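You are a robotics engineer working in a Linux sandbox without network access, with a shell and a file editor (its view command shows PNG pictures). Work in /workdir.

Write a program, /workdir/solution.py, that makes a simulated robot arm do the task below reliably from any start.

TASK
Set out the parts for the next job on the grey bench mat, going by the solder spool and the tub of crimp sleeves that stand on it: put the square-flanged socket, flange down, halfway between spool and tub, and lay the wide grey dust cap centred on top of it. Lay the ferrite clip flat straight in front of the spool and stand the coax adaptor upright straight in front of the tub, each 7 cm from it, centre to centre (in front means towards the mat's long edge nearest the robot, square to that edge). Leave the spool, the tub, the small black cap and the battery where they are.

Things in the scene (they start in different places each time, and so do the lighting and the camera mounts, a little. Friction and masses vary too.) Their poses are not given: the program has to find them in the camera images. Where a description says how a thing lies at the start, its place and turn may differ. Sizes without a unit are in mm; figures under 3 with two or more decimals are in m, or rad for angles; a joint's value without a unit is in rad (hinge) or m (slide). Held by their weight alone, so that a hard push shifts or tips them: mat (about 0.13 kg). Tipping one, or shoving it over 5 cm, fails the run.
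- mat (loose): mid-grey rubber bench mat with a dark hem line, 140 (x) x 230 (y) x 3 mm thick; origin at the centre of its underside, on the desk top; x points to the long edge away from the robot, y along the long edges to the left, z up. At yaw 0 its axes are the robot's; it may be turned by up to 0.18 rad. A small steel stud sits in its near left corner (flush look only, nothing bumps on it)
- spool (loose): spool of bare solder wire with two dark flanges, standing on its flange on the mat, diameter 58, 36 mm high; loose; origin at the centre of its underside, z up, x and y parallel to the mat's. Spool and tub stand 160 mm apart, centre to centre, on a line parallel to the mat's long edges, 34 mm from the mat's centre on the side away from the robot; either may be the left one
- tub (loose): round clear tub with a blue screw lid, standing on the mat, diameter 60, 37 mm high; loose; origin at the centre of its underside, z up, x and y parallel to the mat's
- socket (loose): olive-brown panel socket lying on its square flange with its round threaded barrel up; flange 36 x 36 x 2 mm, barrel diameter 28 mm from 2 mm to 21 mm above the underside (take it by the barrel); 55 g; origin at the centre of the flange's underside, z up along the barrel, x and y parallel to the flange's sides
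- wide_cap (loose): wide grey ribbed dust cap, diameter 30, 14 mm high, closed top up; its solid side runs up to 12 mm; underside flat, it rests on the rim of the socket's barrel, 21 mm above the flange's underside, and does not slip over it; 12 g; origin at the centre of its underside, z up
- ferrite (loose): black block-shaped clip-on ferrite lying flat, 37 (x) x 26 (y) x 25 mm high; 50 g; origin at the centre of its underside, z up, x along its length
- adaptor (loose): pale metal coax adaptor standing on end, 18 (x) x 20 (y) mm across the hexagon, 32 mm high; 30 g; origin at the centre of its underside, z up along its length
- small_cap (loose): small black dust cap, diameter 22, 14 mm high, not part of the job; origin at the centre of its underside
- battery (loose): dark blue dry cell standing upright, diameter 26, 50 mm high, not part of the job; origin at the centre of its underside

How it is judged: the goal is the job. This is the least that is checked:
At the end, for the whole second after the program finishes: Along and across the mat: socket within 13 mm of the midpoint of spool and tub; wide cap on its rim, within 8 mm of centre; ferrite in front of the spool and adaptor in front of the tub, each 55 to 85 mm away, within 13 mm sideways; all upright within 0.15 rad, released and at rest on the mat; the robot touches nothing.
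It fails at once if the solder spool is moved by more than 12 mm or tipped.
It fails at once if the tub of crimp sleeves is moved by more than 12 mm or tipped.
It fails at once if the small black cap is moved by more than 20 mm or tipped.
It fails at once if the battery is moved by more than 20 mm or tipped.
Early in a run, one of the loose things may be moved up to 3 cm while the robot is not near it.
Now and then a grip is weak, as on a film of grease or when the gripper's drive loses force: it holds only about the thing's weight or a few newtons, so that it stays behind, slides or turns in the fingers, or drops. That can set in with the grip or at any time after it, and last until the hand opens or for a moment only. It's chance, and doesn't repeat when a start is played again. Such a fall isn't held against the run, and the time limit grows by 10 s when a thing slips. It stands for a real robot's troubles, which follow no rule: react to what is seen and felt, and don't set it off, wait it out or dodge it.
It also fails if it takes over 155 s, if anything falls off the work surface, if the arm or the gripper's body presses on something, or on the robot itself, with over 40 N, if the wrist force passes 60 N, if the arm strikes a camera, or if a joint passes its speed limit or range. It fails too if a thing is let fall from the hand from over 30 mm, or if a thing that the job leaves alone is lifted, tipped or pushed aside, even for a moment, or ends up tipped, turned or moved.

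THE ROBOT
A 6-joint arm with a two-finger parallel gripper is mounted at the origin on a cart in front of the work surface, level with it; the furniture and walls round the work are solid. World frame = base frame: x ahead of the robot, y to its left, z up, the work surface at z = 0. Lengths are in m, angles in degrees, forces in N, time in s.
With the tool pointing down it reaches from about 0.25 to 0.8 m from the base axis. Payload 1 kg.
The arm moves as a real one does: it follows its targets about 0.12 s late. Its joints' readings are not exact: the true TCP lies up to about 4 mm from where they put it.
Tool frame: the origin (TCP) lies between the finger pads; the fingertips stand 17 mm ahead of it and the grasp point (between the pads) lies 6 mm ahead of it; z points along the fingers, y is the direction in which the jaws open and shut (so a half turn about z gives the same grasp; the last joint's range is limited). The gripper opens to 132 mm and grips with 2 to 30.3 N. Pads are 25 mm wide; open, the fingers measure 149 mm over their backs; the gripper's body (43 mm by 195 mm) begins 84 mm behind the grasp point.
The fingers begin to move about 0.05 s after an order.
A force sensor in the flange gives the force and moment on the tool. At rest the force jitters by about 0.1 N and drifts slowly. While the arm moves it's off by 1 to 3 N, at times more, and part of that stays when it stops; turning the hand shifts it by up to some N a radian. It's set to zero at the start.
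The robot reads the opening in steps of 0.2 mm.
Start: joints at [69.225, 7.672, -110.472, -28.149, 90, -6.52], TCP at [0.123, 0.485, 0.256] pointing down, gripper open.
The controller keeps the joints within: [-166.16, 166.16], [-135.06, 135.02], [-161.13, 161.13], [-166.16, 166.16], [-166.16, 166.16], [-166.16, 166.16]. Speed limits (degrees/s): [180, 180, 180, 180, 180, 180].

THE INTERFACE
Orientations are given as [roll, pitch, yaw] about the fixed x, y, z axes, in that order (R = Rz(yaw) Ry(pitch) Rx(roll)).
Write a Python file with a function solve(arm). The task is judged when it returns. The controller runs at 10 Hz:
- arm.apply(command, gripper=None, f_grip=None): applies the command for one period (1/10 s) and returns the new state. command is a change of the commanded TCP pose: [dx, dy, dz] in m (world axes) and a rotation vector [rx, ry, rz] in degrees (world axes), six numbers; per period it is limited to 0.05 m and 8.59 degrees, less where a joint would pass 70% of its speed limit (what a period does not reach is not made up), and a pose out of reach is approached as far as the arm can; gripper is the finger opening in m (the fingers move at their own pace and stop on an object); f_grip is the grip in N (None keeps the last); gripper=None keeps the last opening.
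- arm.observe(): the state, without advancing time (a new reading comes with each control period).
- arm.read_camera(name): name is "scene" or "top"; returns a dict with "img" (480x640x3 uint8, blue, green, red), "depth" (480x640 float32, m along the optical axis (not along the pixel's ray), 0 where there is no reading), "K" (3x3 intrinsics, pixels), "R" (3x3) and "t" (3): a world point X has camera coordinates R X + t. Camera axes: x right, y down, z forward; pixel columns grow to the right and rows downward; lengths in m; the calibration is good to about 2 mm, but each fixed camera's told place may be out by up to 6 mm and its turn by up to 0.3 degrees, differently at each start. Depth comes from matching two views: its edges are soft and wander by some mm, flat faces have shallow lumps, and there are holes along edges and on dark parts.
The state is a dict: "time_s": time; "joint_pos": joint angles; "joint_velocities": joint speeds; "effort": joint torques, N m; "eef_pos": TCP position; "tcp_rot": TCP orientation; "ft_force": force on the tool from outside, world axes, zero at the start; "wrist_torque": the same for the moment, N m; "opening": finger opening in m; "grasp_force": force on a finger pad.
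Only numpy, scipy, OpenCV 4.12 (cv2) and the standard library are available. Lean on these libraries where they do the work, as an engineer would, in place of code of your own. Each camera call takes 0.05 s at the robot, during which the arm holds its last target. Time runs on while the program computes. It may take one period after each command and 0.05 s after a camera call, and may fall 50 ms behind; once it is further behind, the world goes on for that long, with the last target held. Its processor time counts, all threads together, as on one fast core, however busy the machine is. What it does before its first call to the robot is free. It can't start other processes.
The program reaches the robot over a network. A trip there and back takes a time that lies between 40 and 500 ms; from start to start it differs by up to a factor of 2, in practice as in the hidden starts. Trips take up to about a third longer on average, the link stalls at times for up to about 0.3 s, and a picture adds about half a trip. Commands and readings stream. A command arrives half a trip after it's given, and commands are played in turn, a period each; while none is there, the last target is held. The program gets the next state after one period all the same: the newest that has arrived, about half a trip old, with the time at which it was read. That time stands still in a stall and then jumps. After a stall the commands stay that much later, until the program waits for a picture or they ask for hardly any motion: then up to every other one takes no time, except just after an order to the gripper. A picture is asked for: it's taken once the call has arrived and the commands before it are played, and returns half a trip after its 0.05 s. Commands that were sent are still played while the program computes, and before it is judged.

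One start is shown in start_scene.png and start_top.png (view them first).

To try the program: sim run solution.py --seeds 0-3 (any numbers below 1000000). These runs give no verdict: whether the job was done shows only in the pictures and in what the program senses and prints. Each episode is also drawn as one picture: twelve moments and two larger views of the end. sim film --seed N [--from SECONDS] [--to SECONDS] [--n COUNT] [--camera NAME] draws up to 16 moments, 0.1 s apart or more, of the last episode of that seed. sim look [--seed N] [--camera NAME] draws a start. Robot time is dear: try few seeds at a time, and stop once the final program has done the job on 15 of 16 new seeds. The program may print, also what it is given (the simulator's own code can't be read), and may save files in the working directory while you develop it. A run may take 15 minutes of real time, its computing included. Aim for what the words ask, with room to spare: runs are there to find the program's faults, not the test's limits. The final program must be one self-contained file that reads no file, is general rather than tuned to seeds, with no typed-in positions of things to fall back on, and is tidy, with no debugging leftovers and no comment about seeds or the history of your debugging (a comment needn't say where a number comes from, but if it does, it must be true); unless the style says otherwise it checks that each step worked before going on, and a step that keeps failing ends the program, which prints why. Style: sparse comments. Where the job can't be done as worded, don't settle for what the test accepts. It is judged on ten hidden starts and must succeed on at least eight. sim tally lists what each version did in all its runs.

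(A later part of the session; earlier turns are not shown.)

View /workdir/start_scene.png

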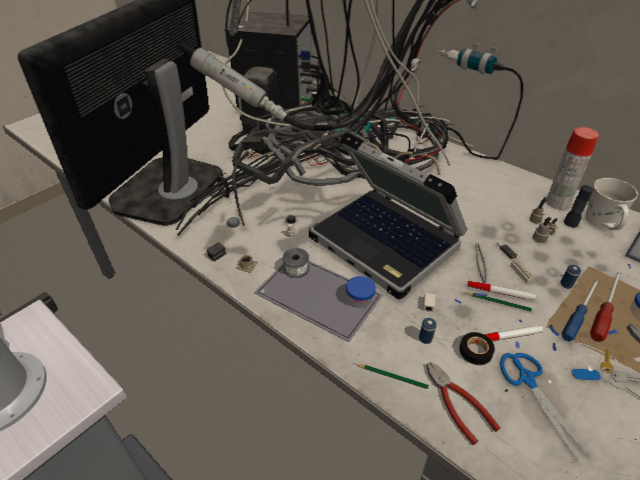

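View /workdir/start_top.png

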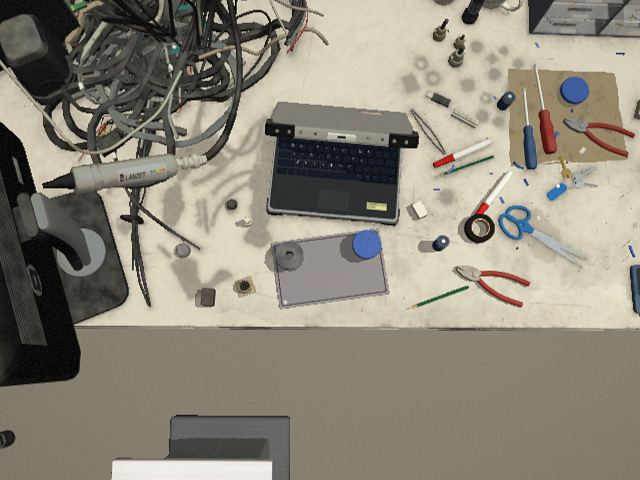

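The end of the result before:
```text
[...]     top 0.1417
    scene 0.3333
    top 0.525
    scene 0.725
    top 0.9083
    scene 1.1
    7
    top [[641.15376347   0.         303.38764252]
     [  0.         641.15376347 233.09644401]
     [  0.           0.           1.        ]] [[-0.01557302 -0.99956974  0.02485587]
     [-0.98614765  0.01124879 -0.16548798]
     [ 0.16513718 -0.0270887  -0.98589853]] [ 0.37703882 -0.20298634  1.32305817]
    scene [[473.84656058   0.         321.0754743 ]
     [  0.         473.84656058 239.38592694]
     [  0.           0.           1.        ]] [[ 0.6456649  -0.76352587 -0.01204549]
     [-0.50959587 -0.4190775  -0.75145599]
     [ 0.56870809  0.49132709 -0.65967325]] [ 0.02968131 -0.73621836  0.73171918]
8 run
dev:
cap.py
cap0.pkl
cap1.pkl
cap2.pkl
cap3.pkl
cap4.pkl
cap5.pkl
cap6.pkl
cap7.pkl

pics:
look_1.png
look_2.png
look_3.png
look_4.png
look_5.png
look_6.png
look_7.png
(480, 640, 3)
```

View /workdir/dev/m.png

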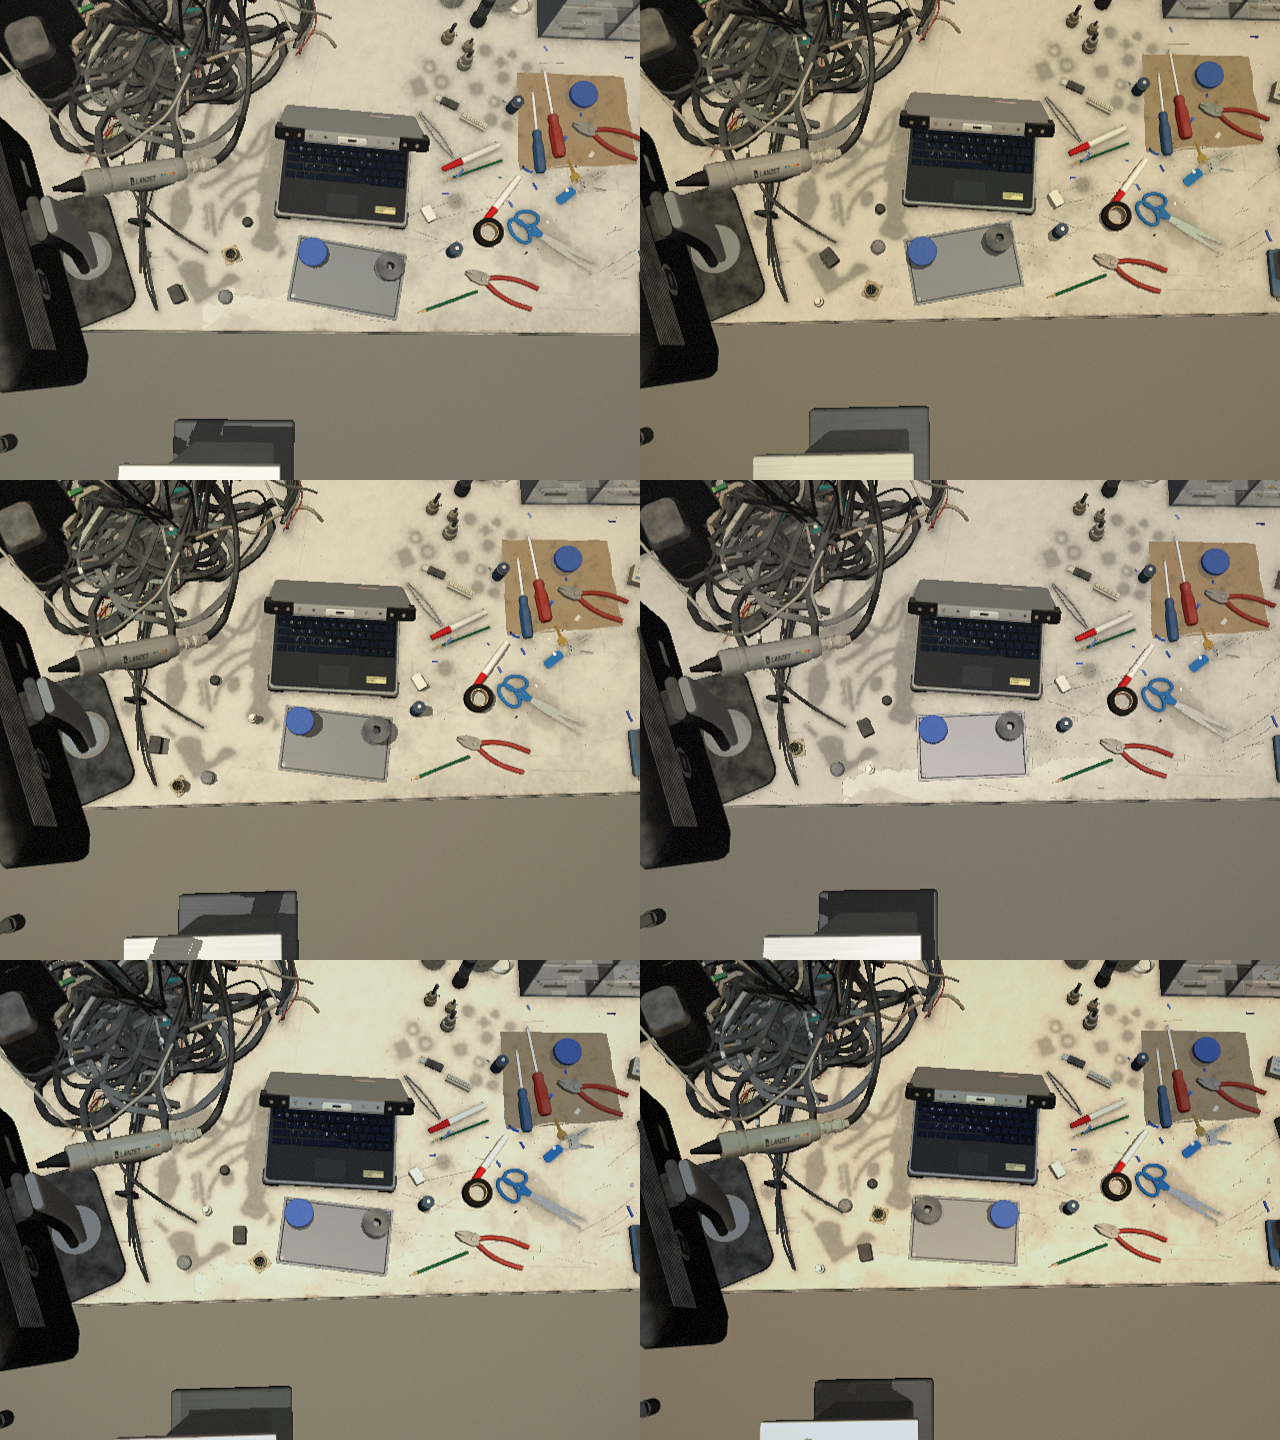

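```bash
cd /workdir; cat > dev/v.py <<'E'
import numpy as np,cv2,pickle
def cloud(c):
    d=c['depth'];K=c['K'];v,u=np.mgrid[:480,:640]
    P=np.stack([(u-K[0,2])/K[0,0]*d,(v-K[1,2])/K[1,1]*d,d],-1)
    return (P-c['t'])@c['R']
def hm(c,lo=-0.01,hi=0.05):
    z=cloud(c)[...,2]
    im=cv2.applyColorMap(np.clip((z-lo)/(hi-lo)*255,0,255).astype(np.uint8),cv2.COLORMAP_TURBO);im[c['depth']==0]=0
    return im
if __name__=="__main__":
  for cam,(sl,f) in enumerate([((slice(180,340),slice(130,460)),3),((slice(180,360),slice(150,450)),3)]):
    rows=[]
    for k in (0,1,2,3):
        c=pickle.load(open(f'dev/cap{k}.pkl','rb'))[cam][1]
        rows.append(np.hstack([cv2.resize(x[sl],None,fx=f,fy=f,interpolation=cv2.INTER_NEAREST) for x in (c['img'],hm(c))]))
    cv2.imwrite(f'dev/h{cam}.png',np.vstack(rows))
E
python dev/v.py
```

View /workdir/dev/h0.png

View /workdir/dev/h1.png

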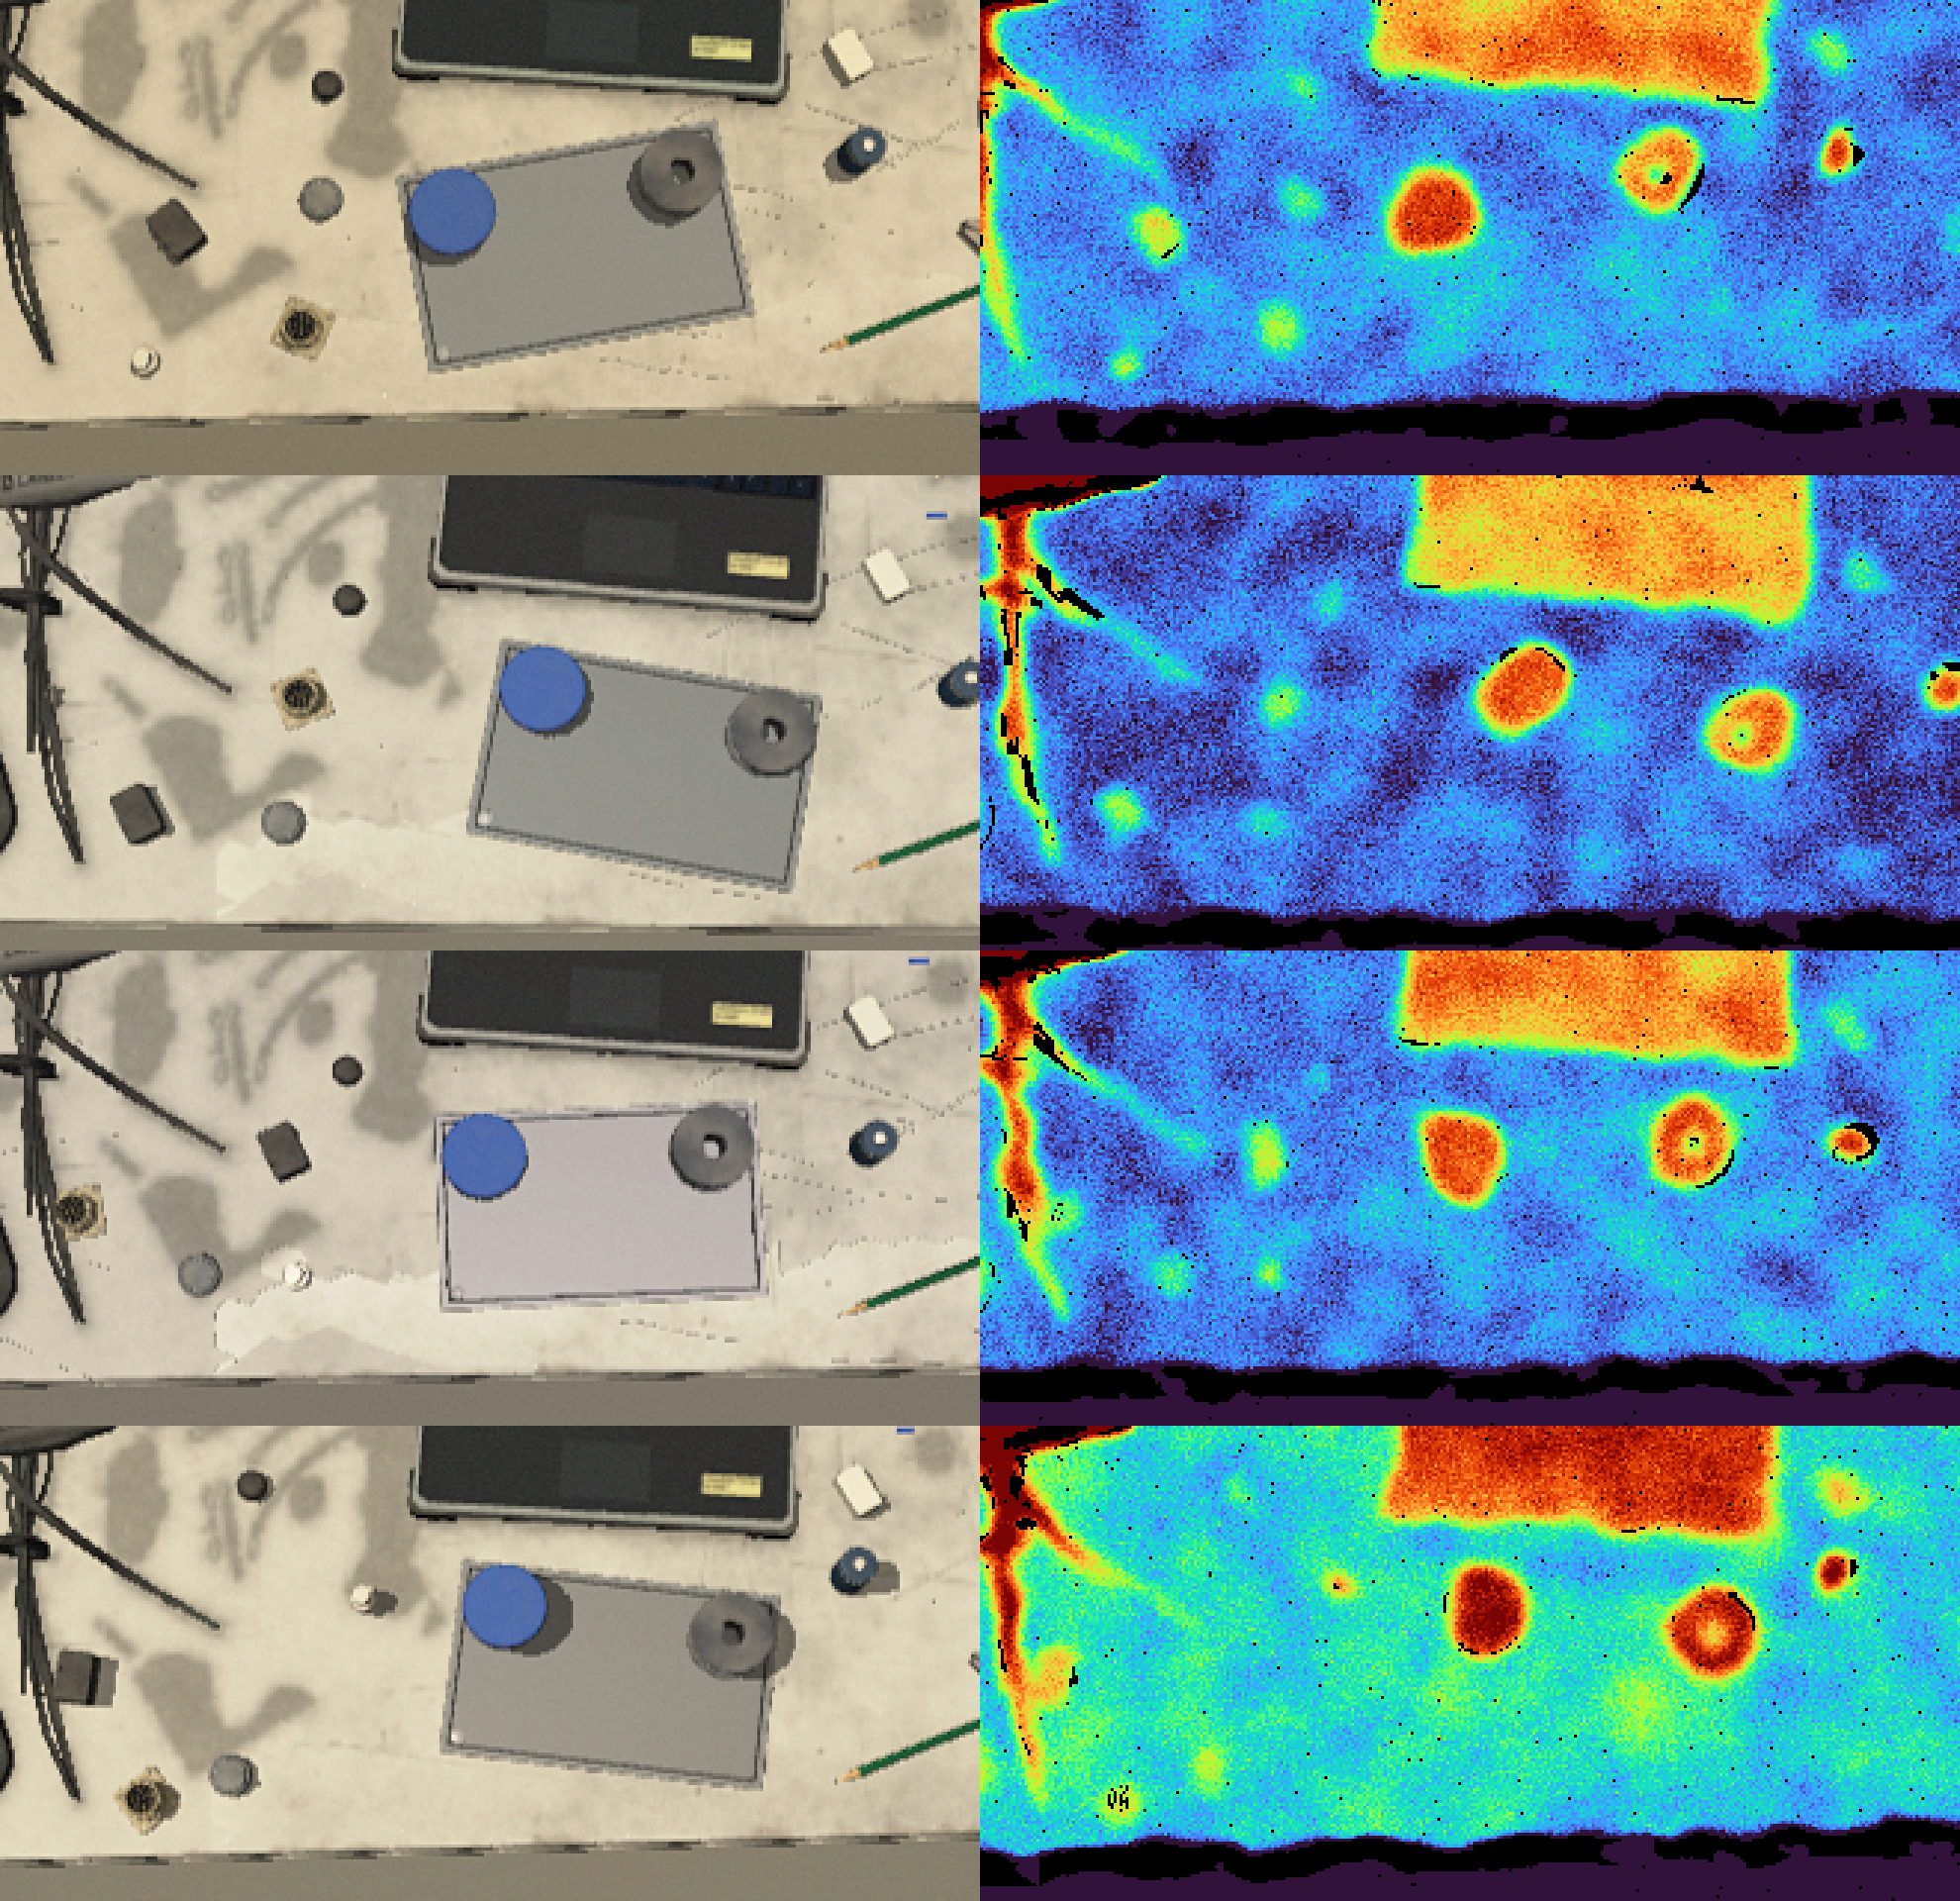

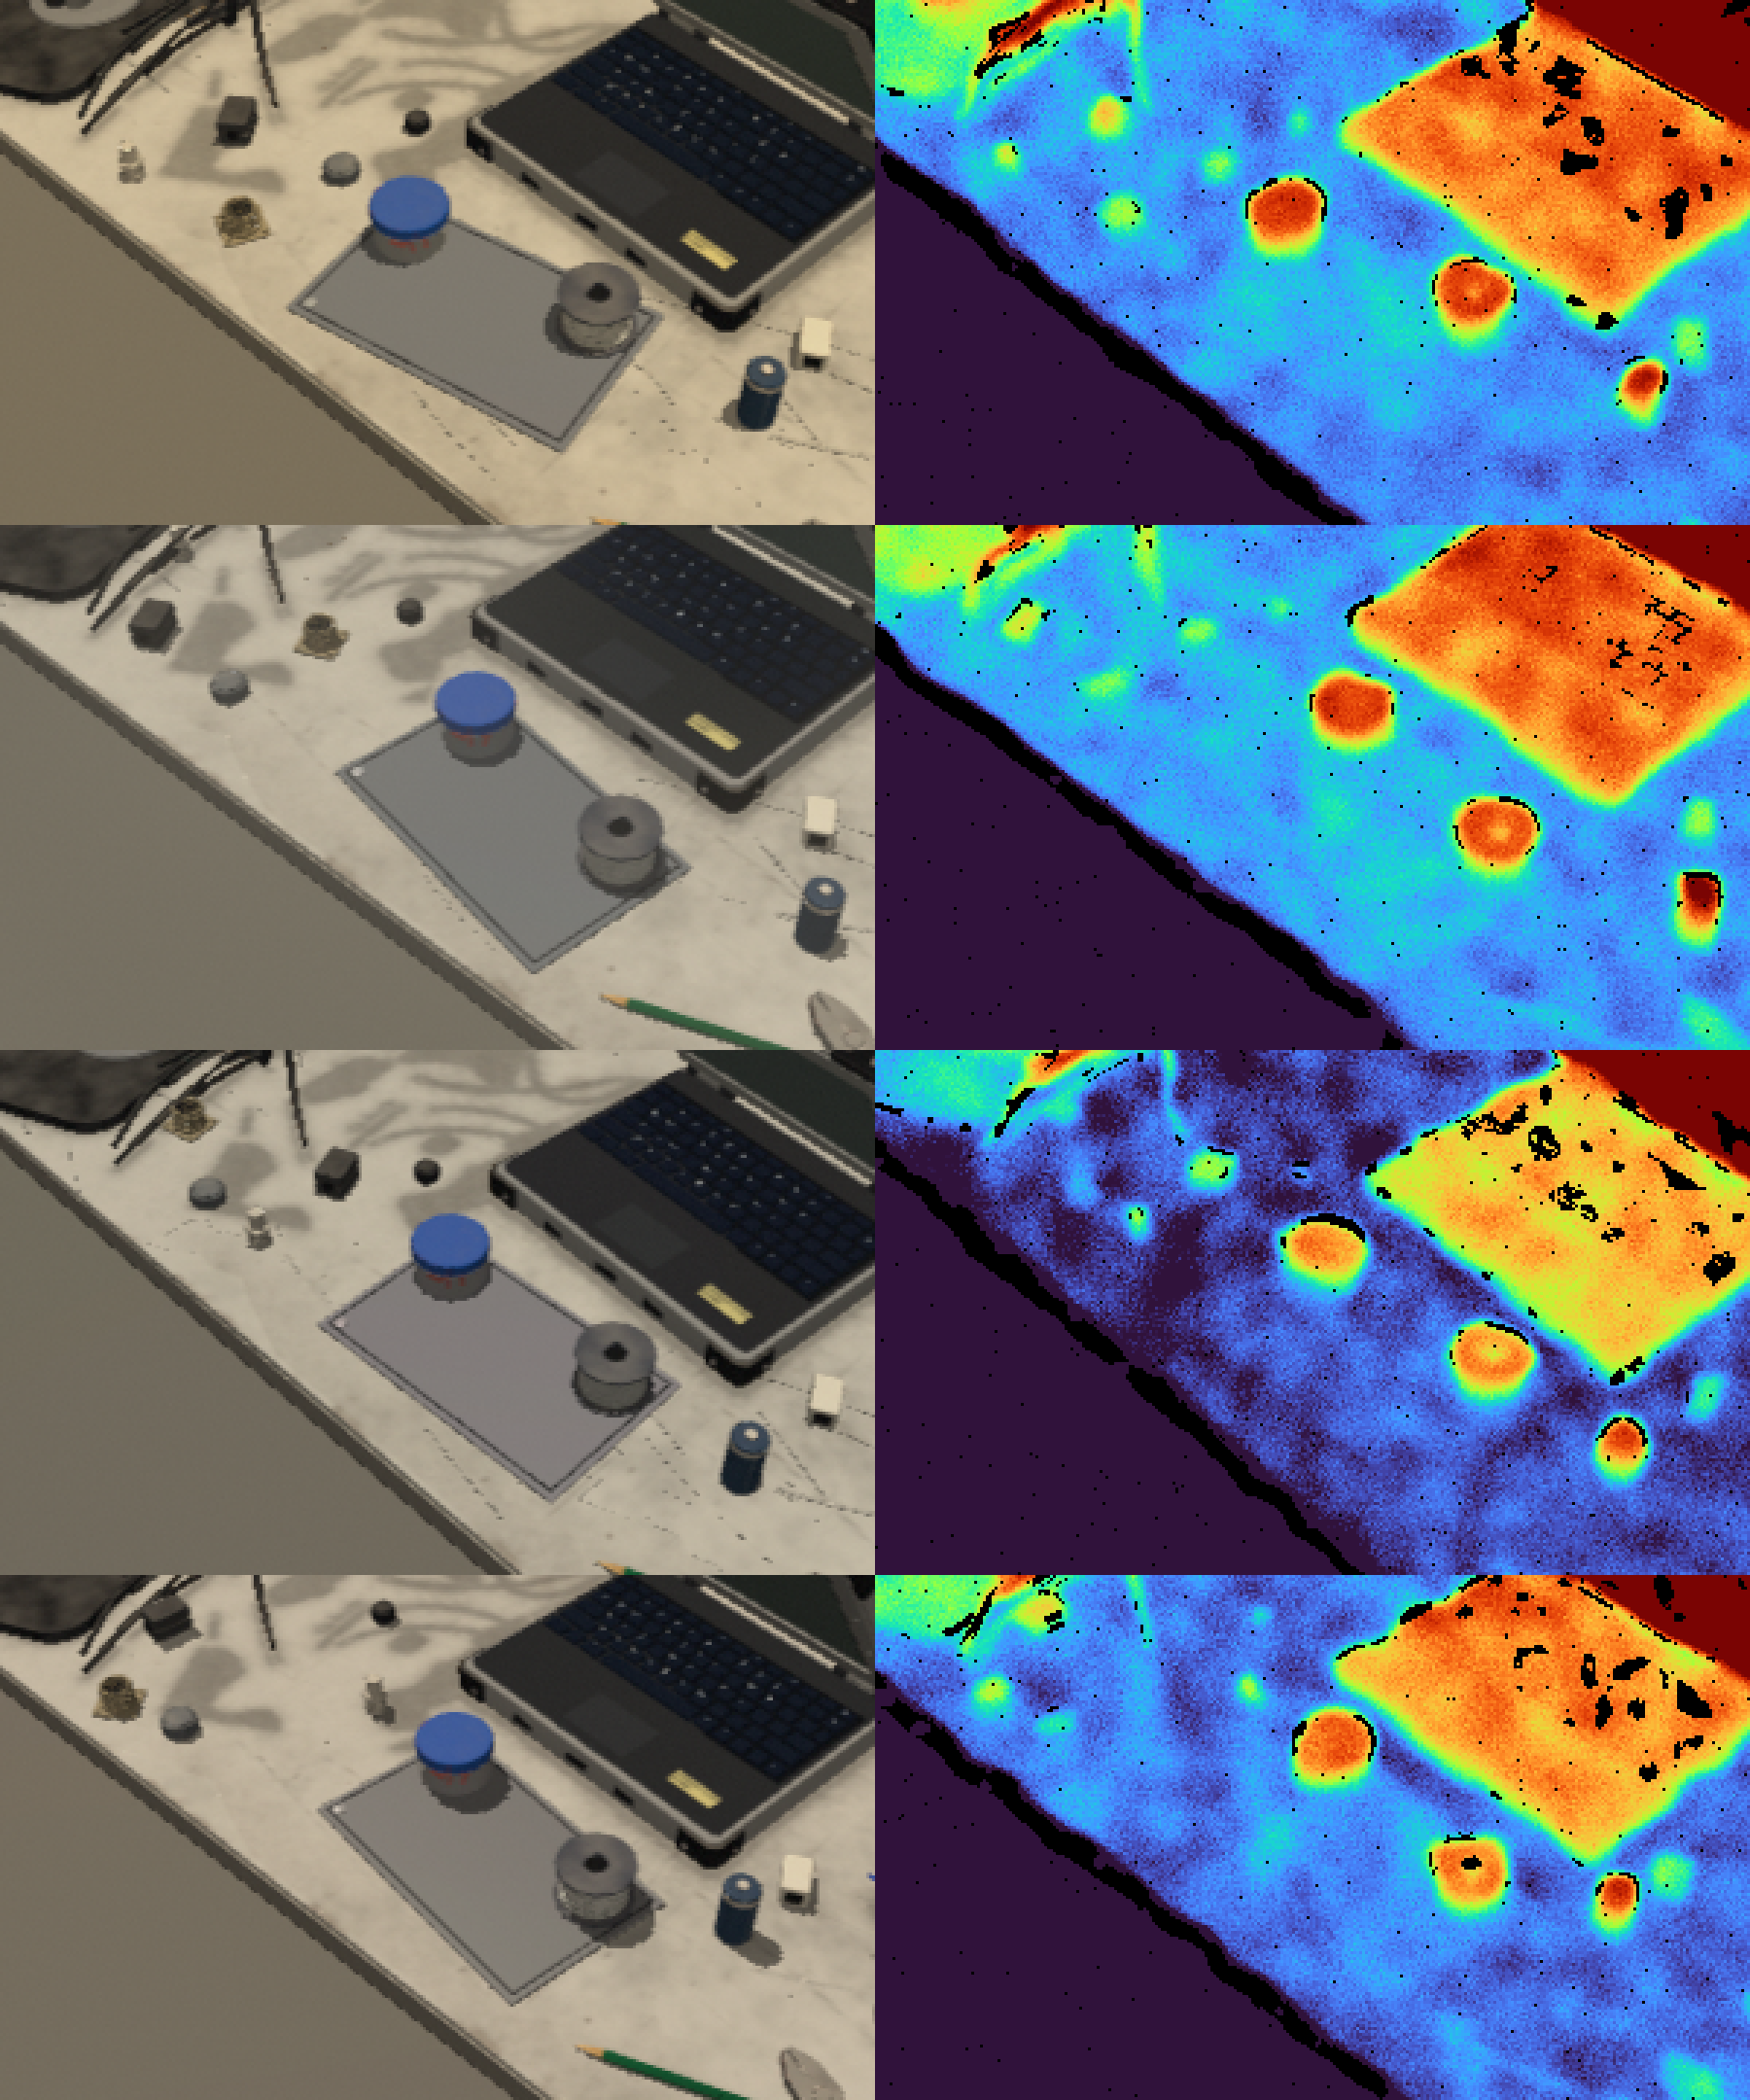

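```bash
cd /workdir; for s in $(seq 6 29); do sim look --seed $s --camera top >/dev/null; sim look --seed $s --camera scene >/dev/null; done; ls pics | wc -l
python -c "
import cv2,numpy as np,pickle
R=lambda x,f:cv2.resize(x,None,fx=f,fy=f,interpolation=cv2.INTER_CUBIC)
for nm,o,sl in (('t',8,(slice(180,335),slice(115,300))),('s',9,(slice(170,290),slice(150,320)))):
  im=[R(cv2.imread(f'pics/look_{o+2*i}.png')[sl],2) for i in range(24)]
  cv2.imwrite(f'dev/m{nm}.png',np.vstack([np.hstack(im[i:i+5]) for i in (0,5,10,15,19)]))
c=pickle.load(open('dev/cap1.pkl','rb'))
cv2.imwrite('dev/z.png',np.hstack([R(c[0][1]['img'][190:330,110:270],6),R(c[1][1]['img'][140:280,150:310],6)]))
"
```

View /workdir/dev/mt.png

View /workdir/dev/ms.png

View /workdir/dev/z.png

```text
55
```

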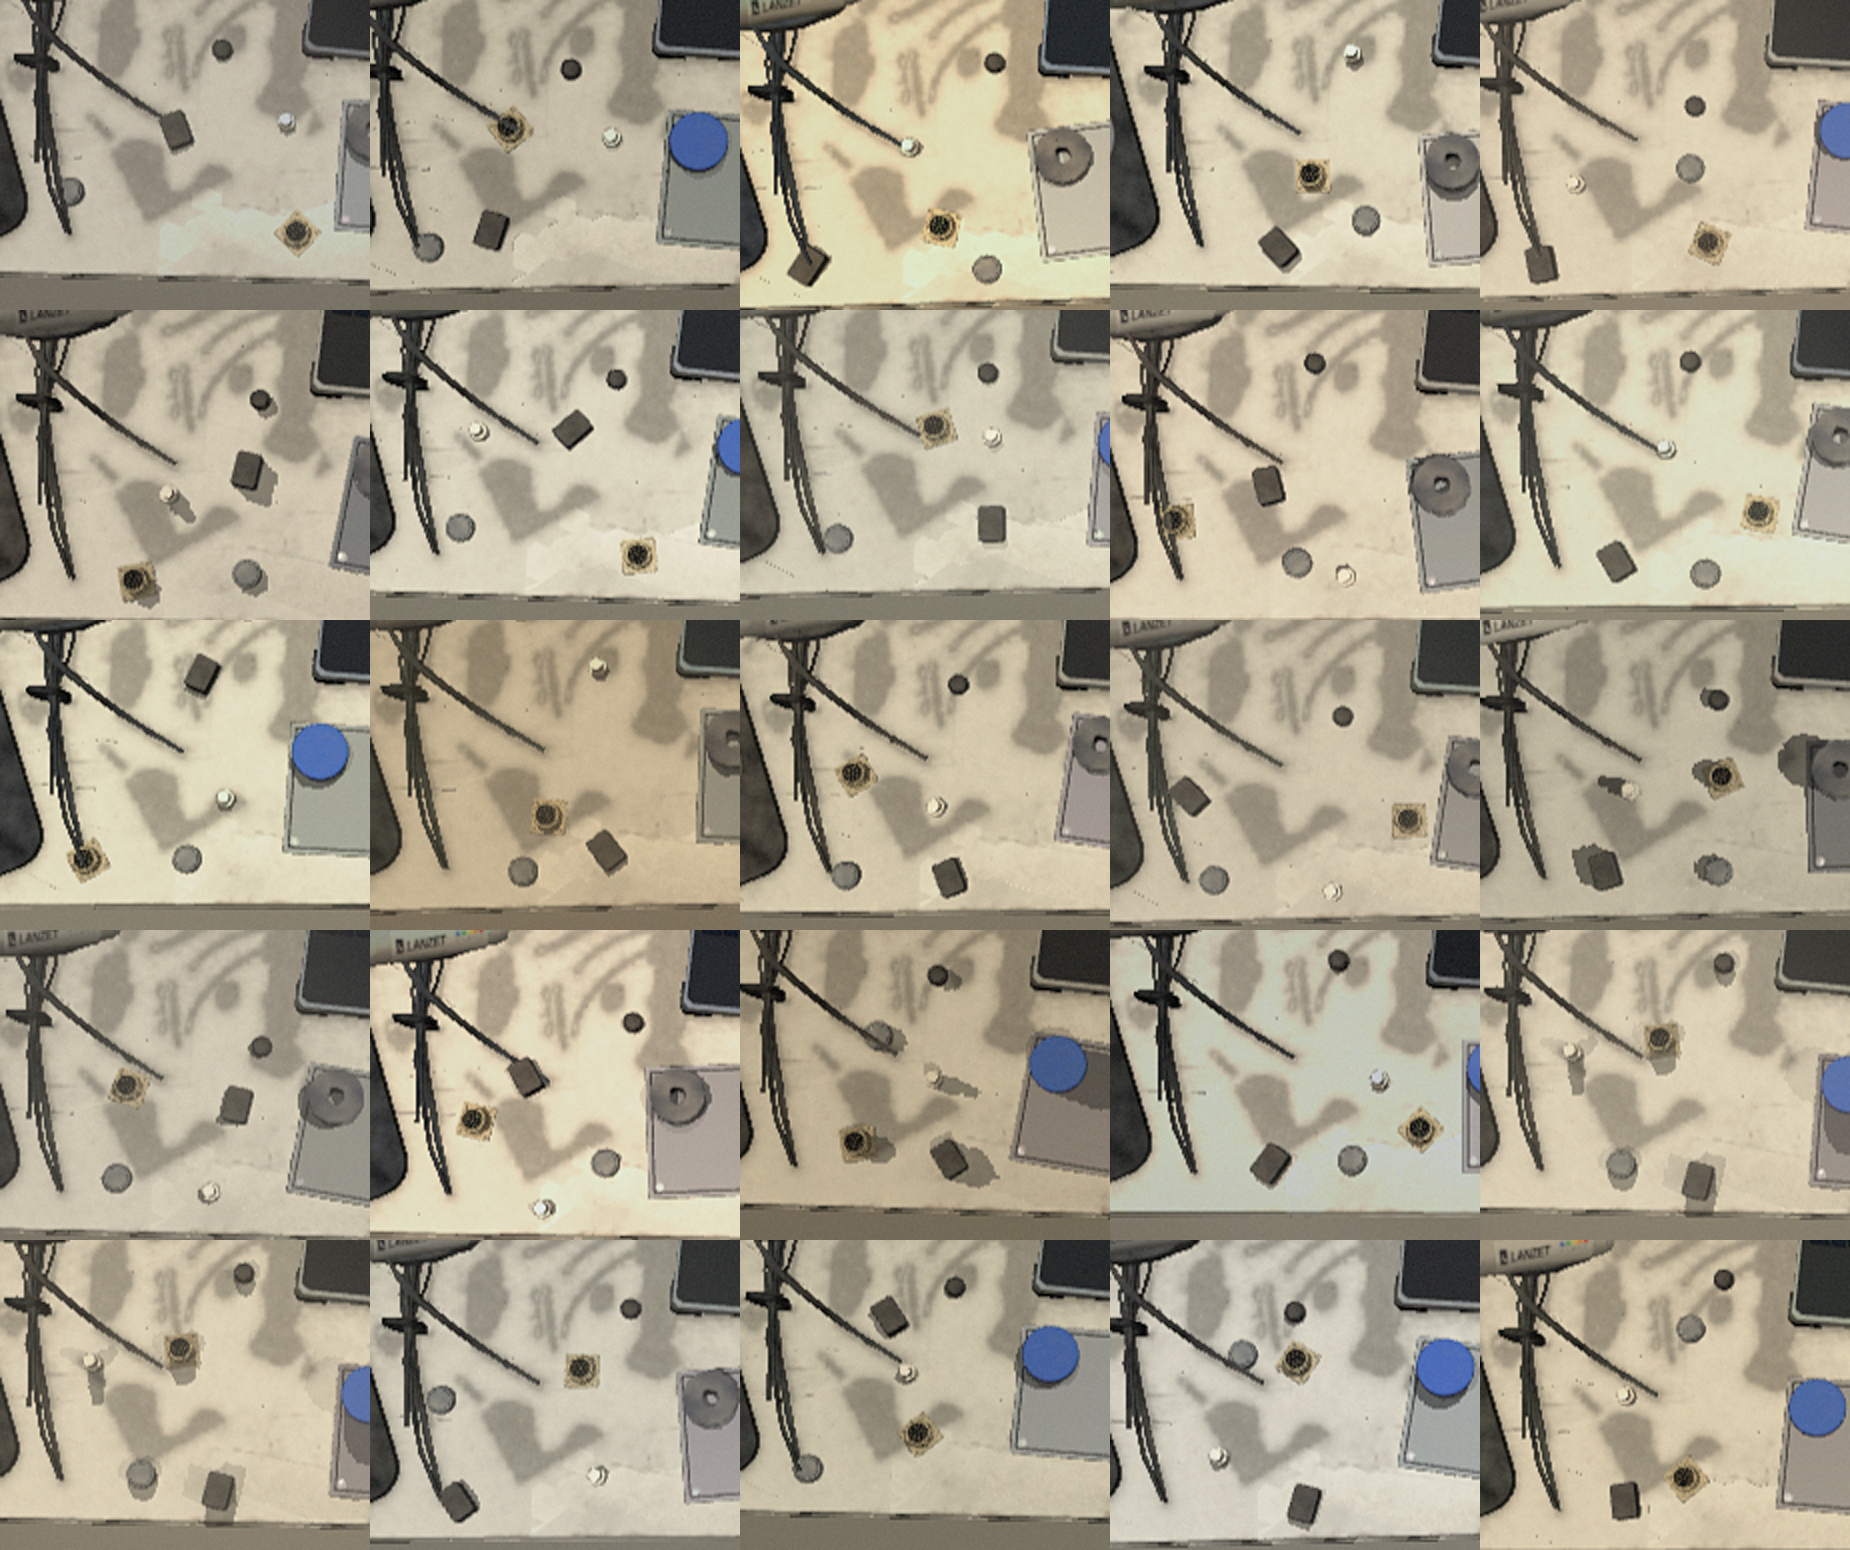

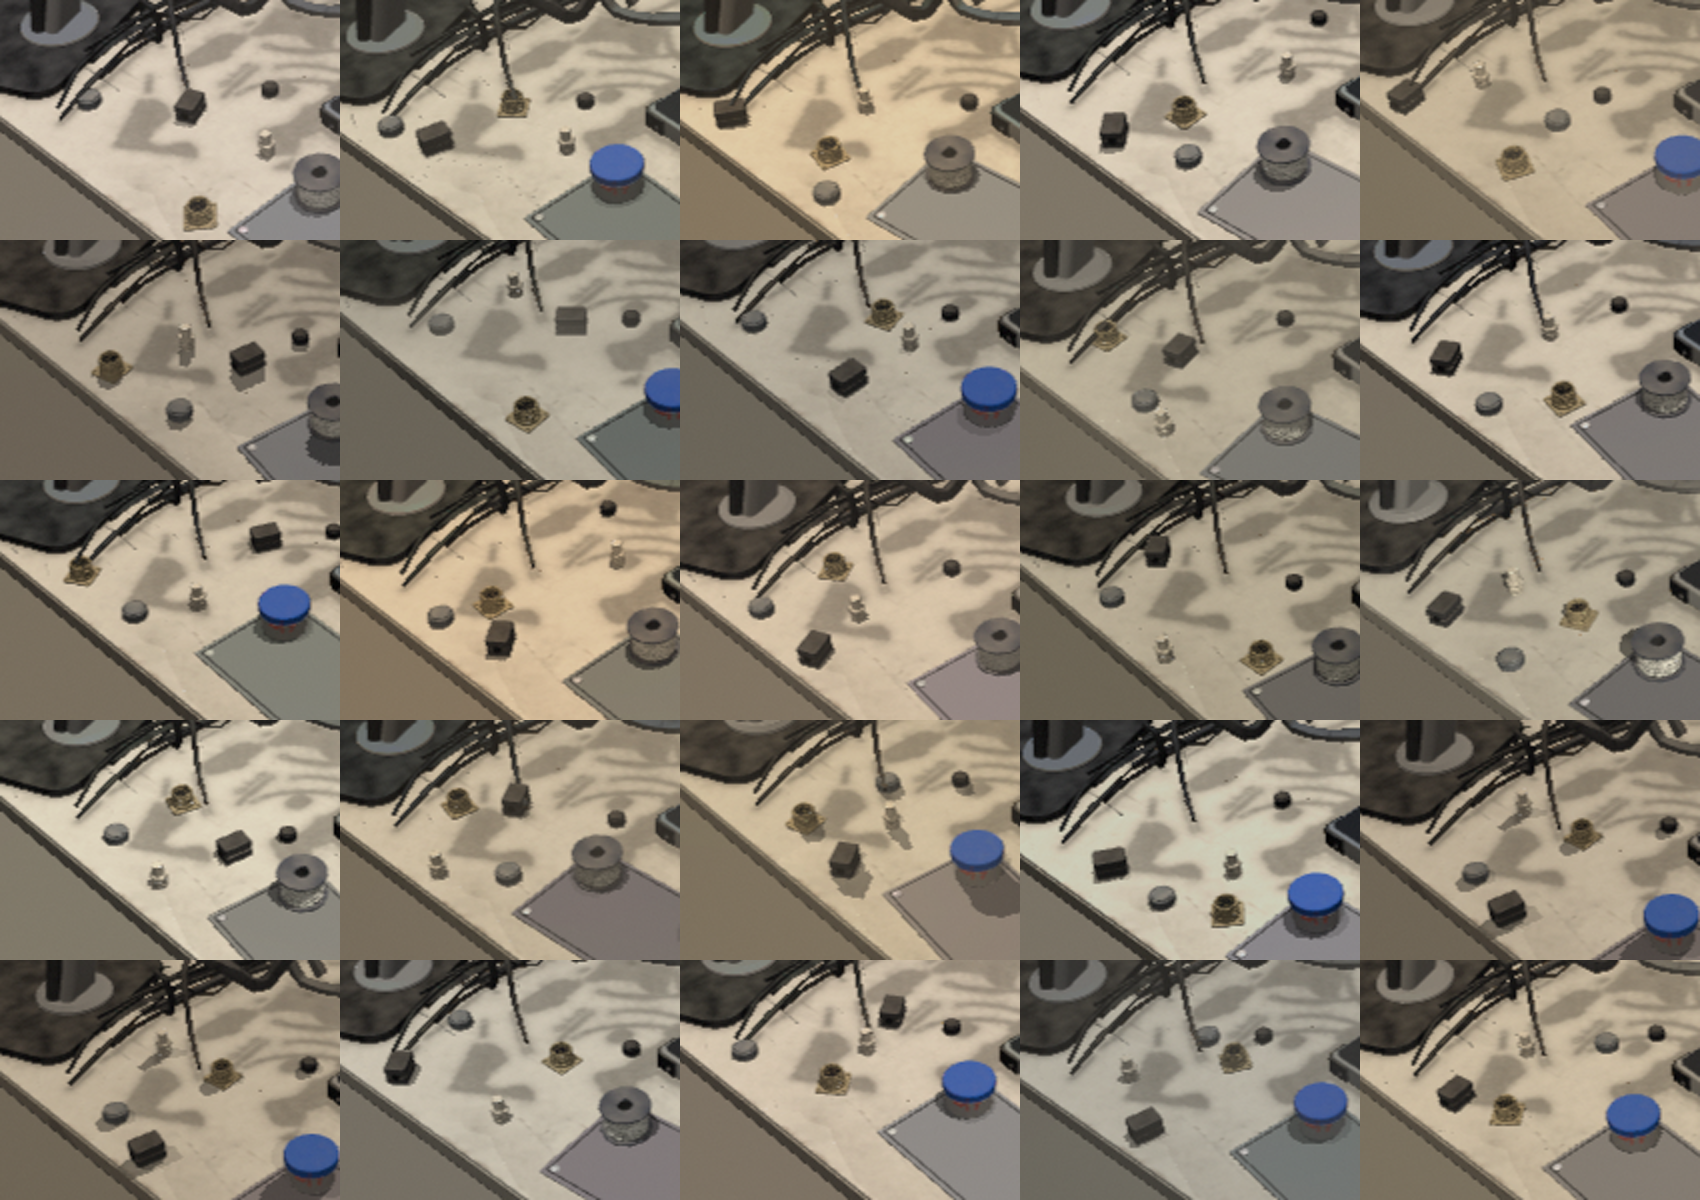

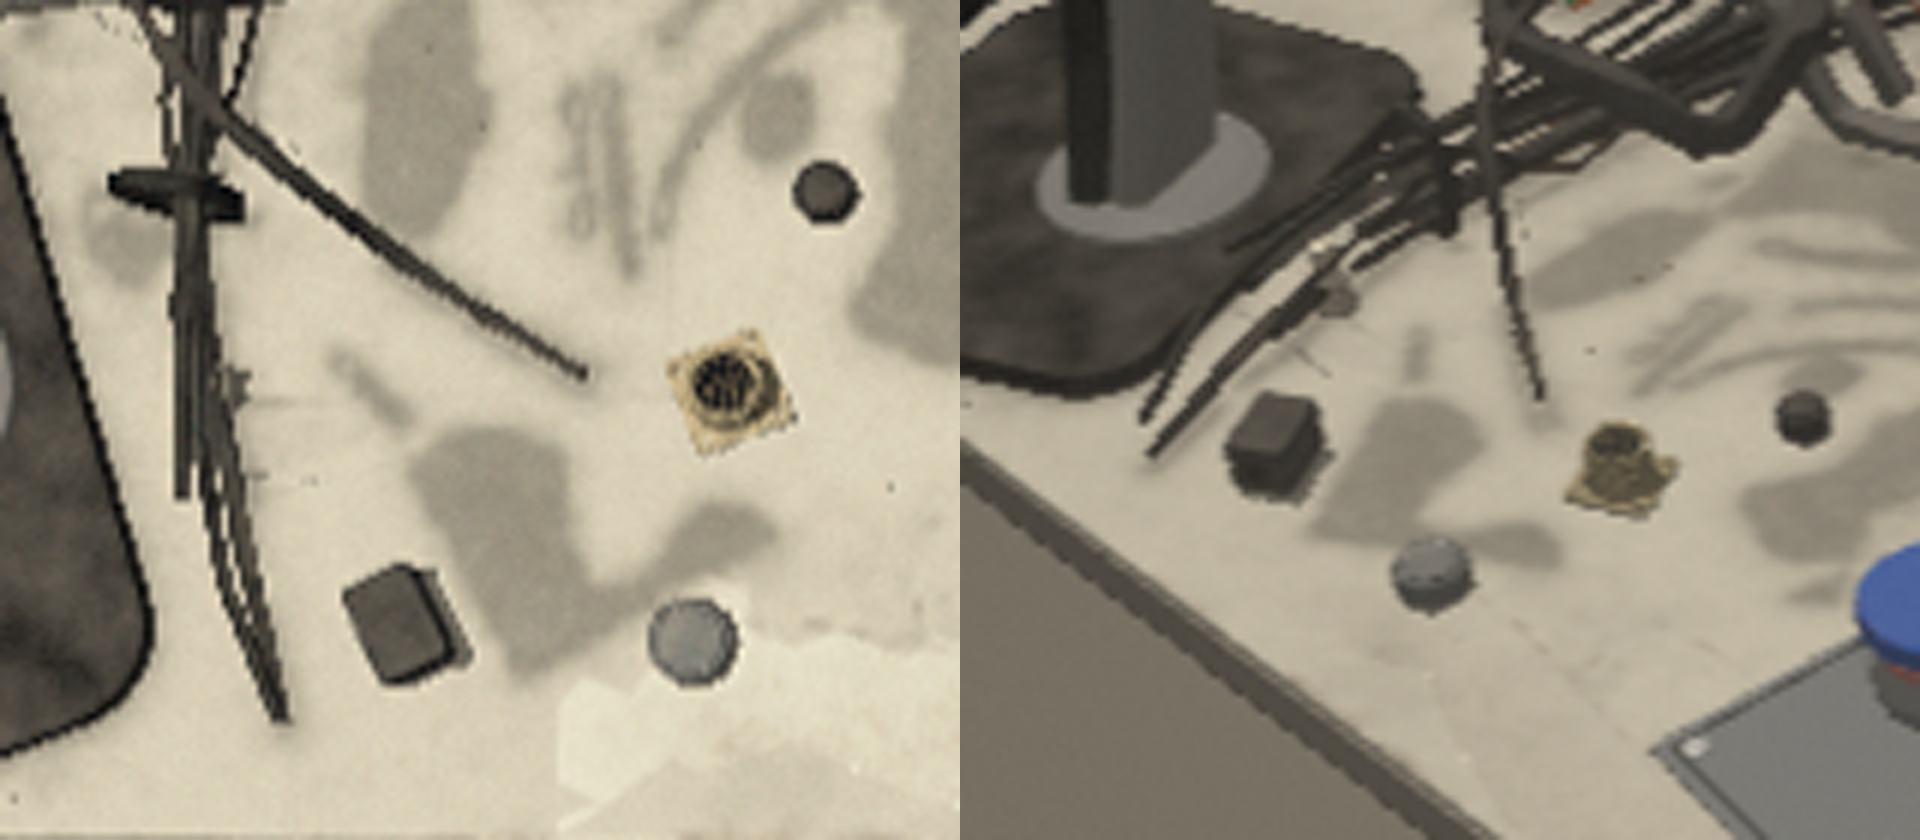

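```bash
cd /workdir; cat > dev/o.py <<'E'
import sys;sys.path.insert(0,'dev')
from v import *
Z=np.full((500,600),-1.)
c=pickle.load(open('dev/cap0.pkl','rb'))
for n,x in c:
    P=cloud(x)[x['depth']>0]
    i=((1.0-P[:,0])/0.002).astype(int);j=((0.6-P[:,1])/0.002).astype(int)
    ok=(i>=0)&(i<500)&(j>=0)&(j<600)
    np.maximum.at(Z,(i[ok],j[ok]),P[ok,2])
Z=cv2.dilate(Z,np.ones((2,2)))
im=cv2.applyColorMap(np.clip((Z+.02)/.5*255,0,255).astype(np.uint8),cv2.COLORMAP_TURBO);im[Z<-.05]=0
im=cv2.resize(im,None,fx=2,fy=2)
for k in range(11):
    cv2.line(im,(0,k*100),(1200,k*100),(90,90,90));cv2.putText(im,f'{1-k*.1:.1f}',(0,k*100),0,.5,(255,255,255))
for k in range(12):
    cv2.line(im,(k*100,0),(k*100,1000),(90,90,90));cv2.putText(im,f'{.6-k*.1:.1f}',(k*100,990),0,.5,(255,255,255))
cv2.imwrite('dev/o.png',im)
for x in np.arange(.3,.8,.04): print(f'{x:.2f}',' '.join(f'{Z[int((1-x)/.002)-10:int((1-x)/.002)+10,int((.6-y)/.002)-10:int((.6-y)/.002)+10].max():5.2f}' for y in np.arange(.48,-.5,-.04)))
print('    ',' '.join(f'{y:5.2f}' for y in np.arange(.48,-.5,-.04)))
for k in range(8):
  c=pickle.load(open(f'dev/cap{k}.pkl','rb'))
  for cam in (0,1):
    P=cloud(c[cam][1]);m=(c[cam][1]['depth']>0)&(abs(P[...,2])<.02)&(P[...,0]>.42)&(P[...,0]<.9)&(P[...,1]<.15)&(P[...,1]>-.7)
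    Q=P[m];A=np.c_[Q[:,0]-.5,Q[:,1]+.1,np.ones(len(Q))];w=np.ones(len(Q),bool)
    for _ in range(5):
        s=np.linalg.lstsq(A[w],Q[w,2],rcond=None)[0];w=abs(A@s-Q[:,2])<.005
    d=c[cam][1]['depth']-c[cam+2][1]['depth']
    print(k,cam,np.round(s*1000,1),np.std(d[m&(abs(d)<.02)]),np.std(cv2.blur(np.where(abs(d)<.02,d,0),(7,7))[m]),np.std(c[cam][1]['img'].astype(float)-c[cam+2][1]['img']))
E
python dev/o.py
```

View /workdir/dev/o.png

```text
0.30 -0.70 -0.70 -0.16 -0.06  0.12  0.29  0.38  0.45  0.44 -0.73 -0.73 -0.73 -0.73 -0.73 -0.72 -0.72 -0.73 -0.73 -0.73 -0.73 -0.73 -0.74 -0.72 -0.72 -0.72
0.34 -0.70 -0.70  0.17  0.38  0.28  0.30  0.45  0.45  0.45 -0.73 -0.73 -0.73 -0.73 -0.73 -0.73 -0.73 -0.72 -0.73 -0.72 -0.72 -0.73 -0.73 -0.73 -0.73 -0.72
0.38  0.35  0.35  0.37  0.38  0.04  0.43  0.45  0.45  0.44 -0.70 -0.71 -0.59 -0.59 -0.71 -0.72 -0.73 -0.71 -0.68 -0.68 -0.70 -0.70 -0.72 -0.73 -0.73 -0.73
0.42 -0.08 -0.04 -0.01  0.03  0.03  0.44  0.45  0.45  0.43  0.01  0.01  0.02  0.01  0.01  0.01  0.01  0.01  0.01  0.01  0.01  0.01  0.01  0.01  0.01  0.01
0.46 -0.14 -0.11 -0.07  0.03  0.06  0.45  0.45  0.45  0.03  0.03  0.02  0.03  0.02  0.01  0.03  0.02  0.01  0.01  0.01  0.01  0.01  0.01  0.01  0.01  0.01
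0.50 -0.15 -0.25 -0.23  0.42  0.43  0.45  0.45  0.44  0.03  0.04  0.01  0.01  0.02  0.01  0.02  0.02  0.04  0.04  0.01  0.02  0.01  0.01  0.01  0.01  0.01
0.54  0.39  0.40  0.40  0.05  0.44  0.45  0.45  0.42  0.35  0.05  0.01  0.03  0.03  0.01  0.02  0.02  0.05  0.05  0.02  0.01  0.04  0.04  0.01  0.01  0.01
0.58 -0.73 -0.73  0.03  0.06  0.09  0.44  0.45  0.35  0.35  0.06  0.01  0.02  0.02  0.01  0.02  0.02  0.05  0.05  0.01  0.02  0.05  0.05  0.01  0.05  0.05
0.62 -0.73 -0.73  0.03  0.04 -0.73  0.44  0.44  0.38  0.39  0.39  0.38  0.36  0.33  0.01  0.02  0.02  0.01  0.04  0.04  0.04  0.04  0.04  0.04  0.03  0.04
0.66 -0.73 -0.73 -0.73 -0.61  0.25  0.43  0.42  0.37  0.38  0.38  0.37  0.36  0.34  0.30  0.02  0.03  0.04  0.04  0.05  0.05  0.05  0.05  0.05  0.03  0.02
0.70 -0.72 -0.71  0.08  0.11  0.24  0.42  0.35  0.35  0.35  0.34  0.32  0.32  0.32  0.29  0.25  0.02  0.04  0.05  0.04  0.04  0.04  0.04  0.04  0.04  0.01
0.74  0.02  0.03  0.08  0.17  0.40  0.41  0.33  0.33  0.31  0.30  0.25  0.27  0.26  0.25  0.24  0.02  0.23  0.24  0.23  0.24  0.23  0.24  0.24  0.23  0.01
0.78  0.03  0.03  0.09  0.38  0.39  0.31  0.30  0.29  0.27  0.21  0.24  0.24  0.05  0.21  0.22  0.21  0.23  0.23  0.23  0.23  0.22  0.22  0.22  0.22  0.06
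      0.48  0.44  0.40  0.36  0.32  0.28  0.24  0.20  0.16  0.12  0.08  0.04  0.00 -0.04 -0.08 -0.12 -0.16 -0.20 -0.24 -0.28 -0.32 -0.36 -0.40 -0.44 -0.48
0 0 [-2.4  2.7  1.2] 0.0046958216 0.0022759608 2.9593126219808323
0 1 [3.  2.8 1.7] 0.0034654362 0.0020209097 1.2536621538808077
1 0 [ 2.9  0.2 -2.5] 0.0047801994 0.0023131373 2.921632859705271
1 1 [-3.   4.8  4. ] 0.003651492 0.0022316978 1.1370397119772508
2 0 [ 0.8 -5.1  0.2] 0.0049197674 0.0024623096 2.9525819076331388
2 1 [ 2.3 -2.3 -5.9] 0.0037304033 0.0022015178 1.299302979063561
3 0 [2.2 2.3 9.2] 0.0047824467 0.0022941965 2.967930369108699
3 1 [ 0.9  3.7 -0.5] 0.0036547652 0.0021655078 1.3005737077166941
4 0 [-2.8  0.5  5.2] 0.004682705 0.0022773112 2.9906728539998255
4 1 [-2.9 -0.3  0.5] 0.0037452297 0.0022829142 1.2302396623162948
5 0 [ 1.3 -0.1 -5.7] 0.005037941 0.0025809451 3.06677080136387
5 1 [ 0.8 -1.   4.5] 0.0035020858 0.0020810326 1.3150955177641024
6 0 [ 1.5 -2.9  1.4] 0.0049718088 0.0024965208 3.013803295628208
6 1 [ 2.4 -0.5  1.9] 0.0036685988 0.0022681167 1.2230026638975895
7 0 [ 6.2 -0.1  4.5] 0.004674083 0.0022262116 3.0801865625628015
7 1 [-2.7  2.9  2.8] 0.0036539515 0.0021918116 1.2005485329301726
```

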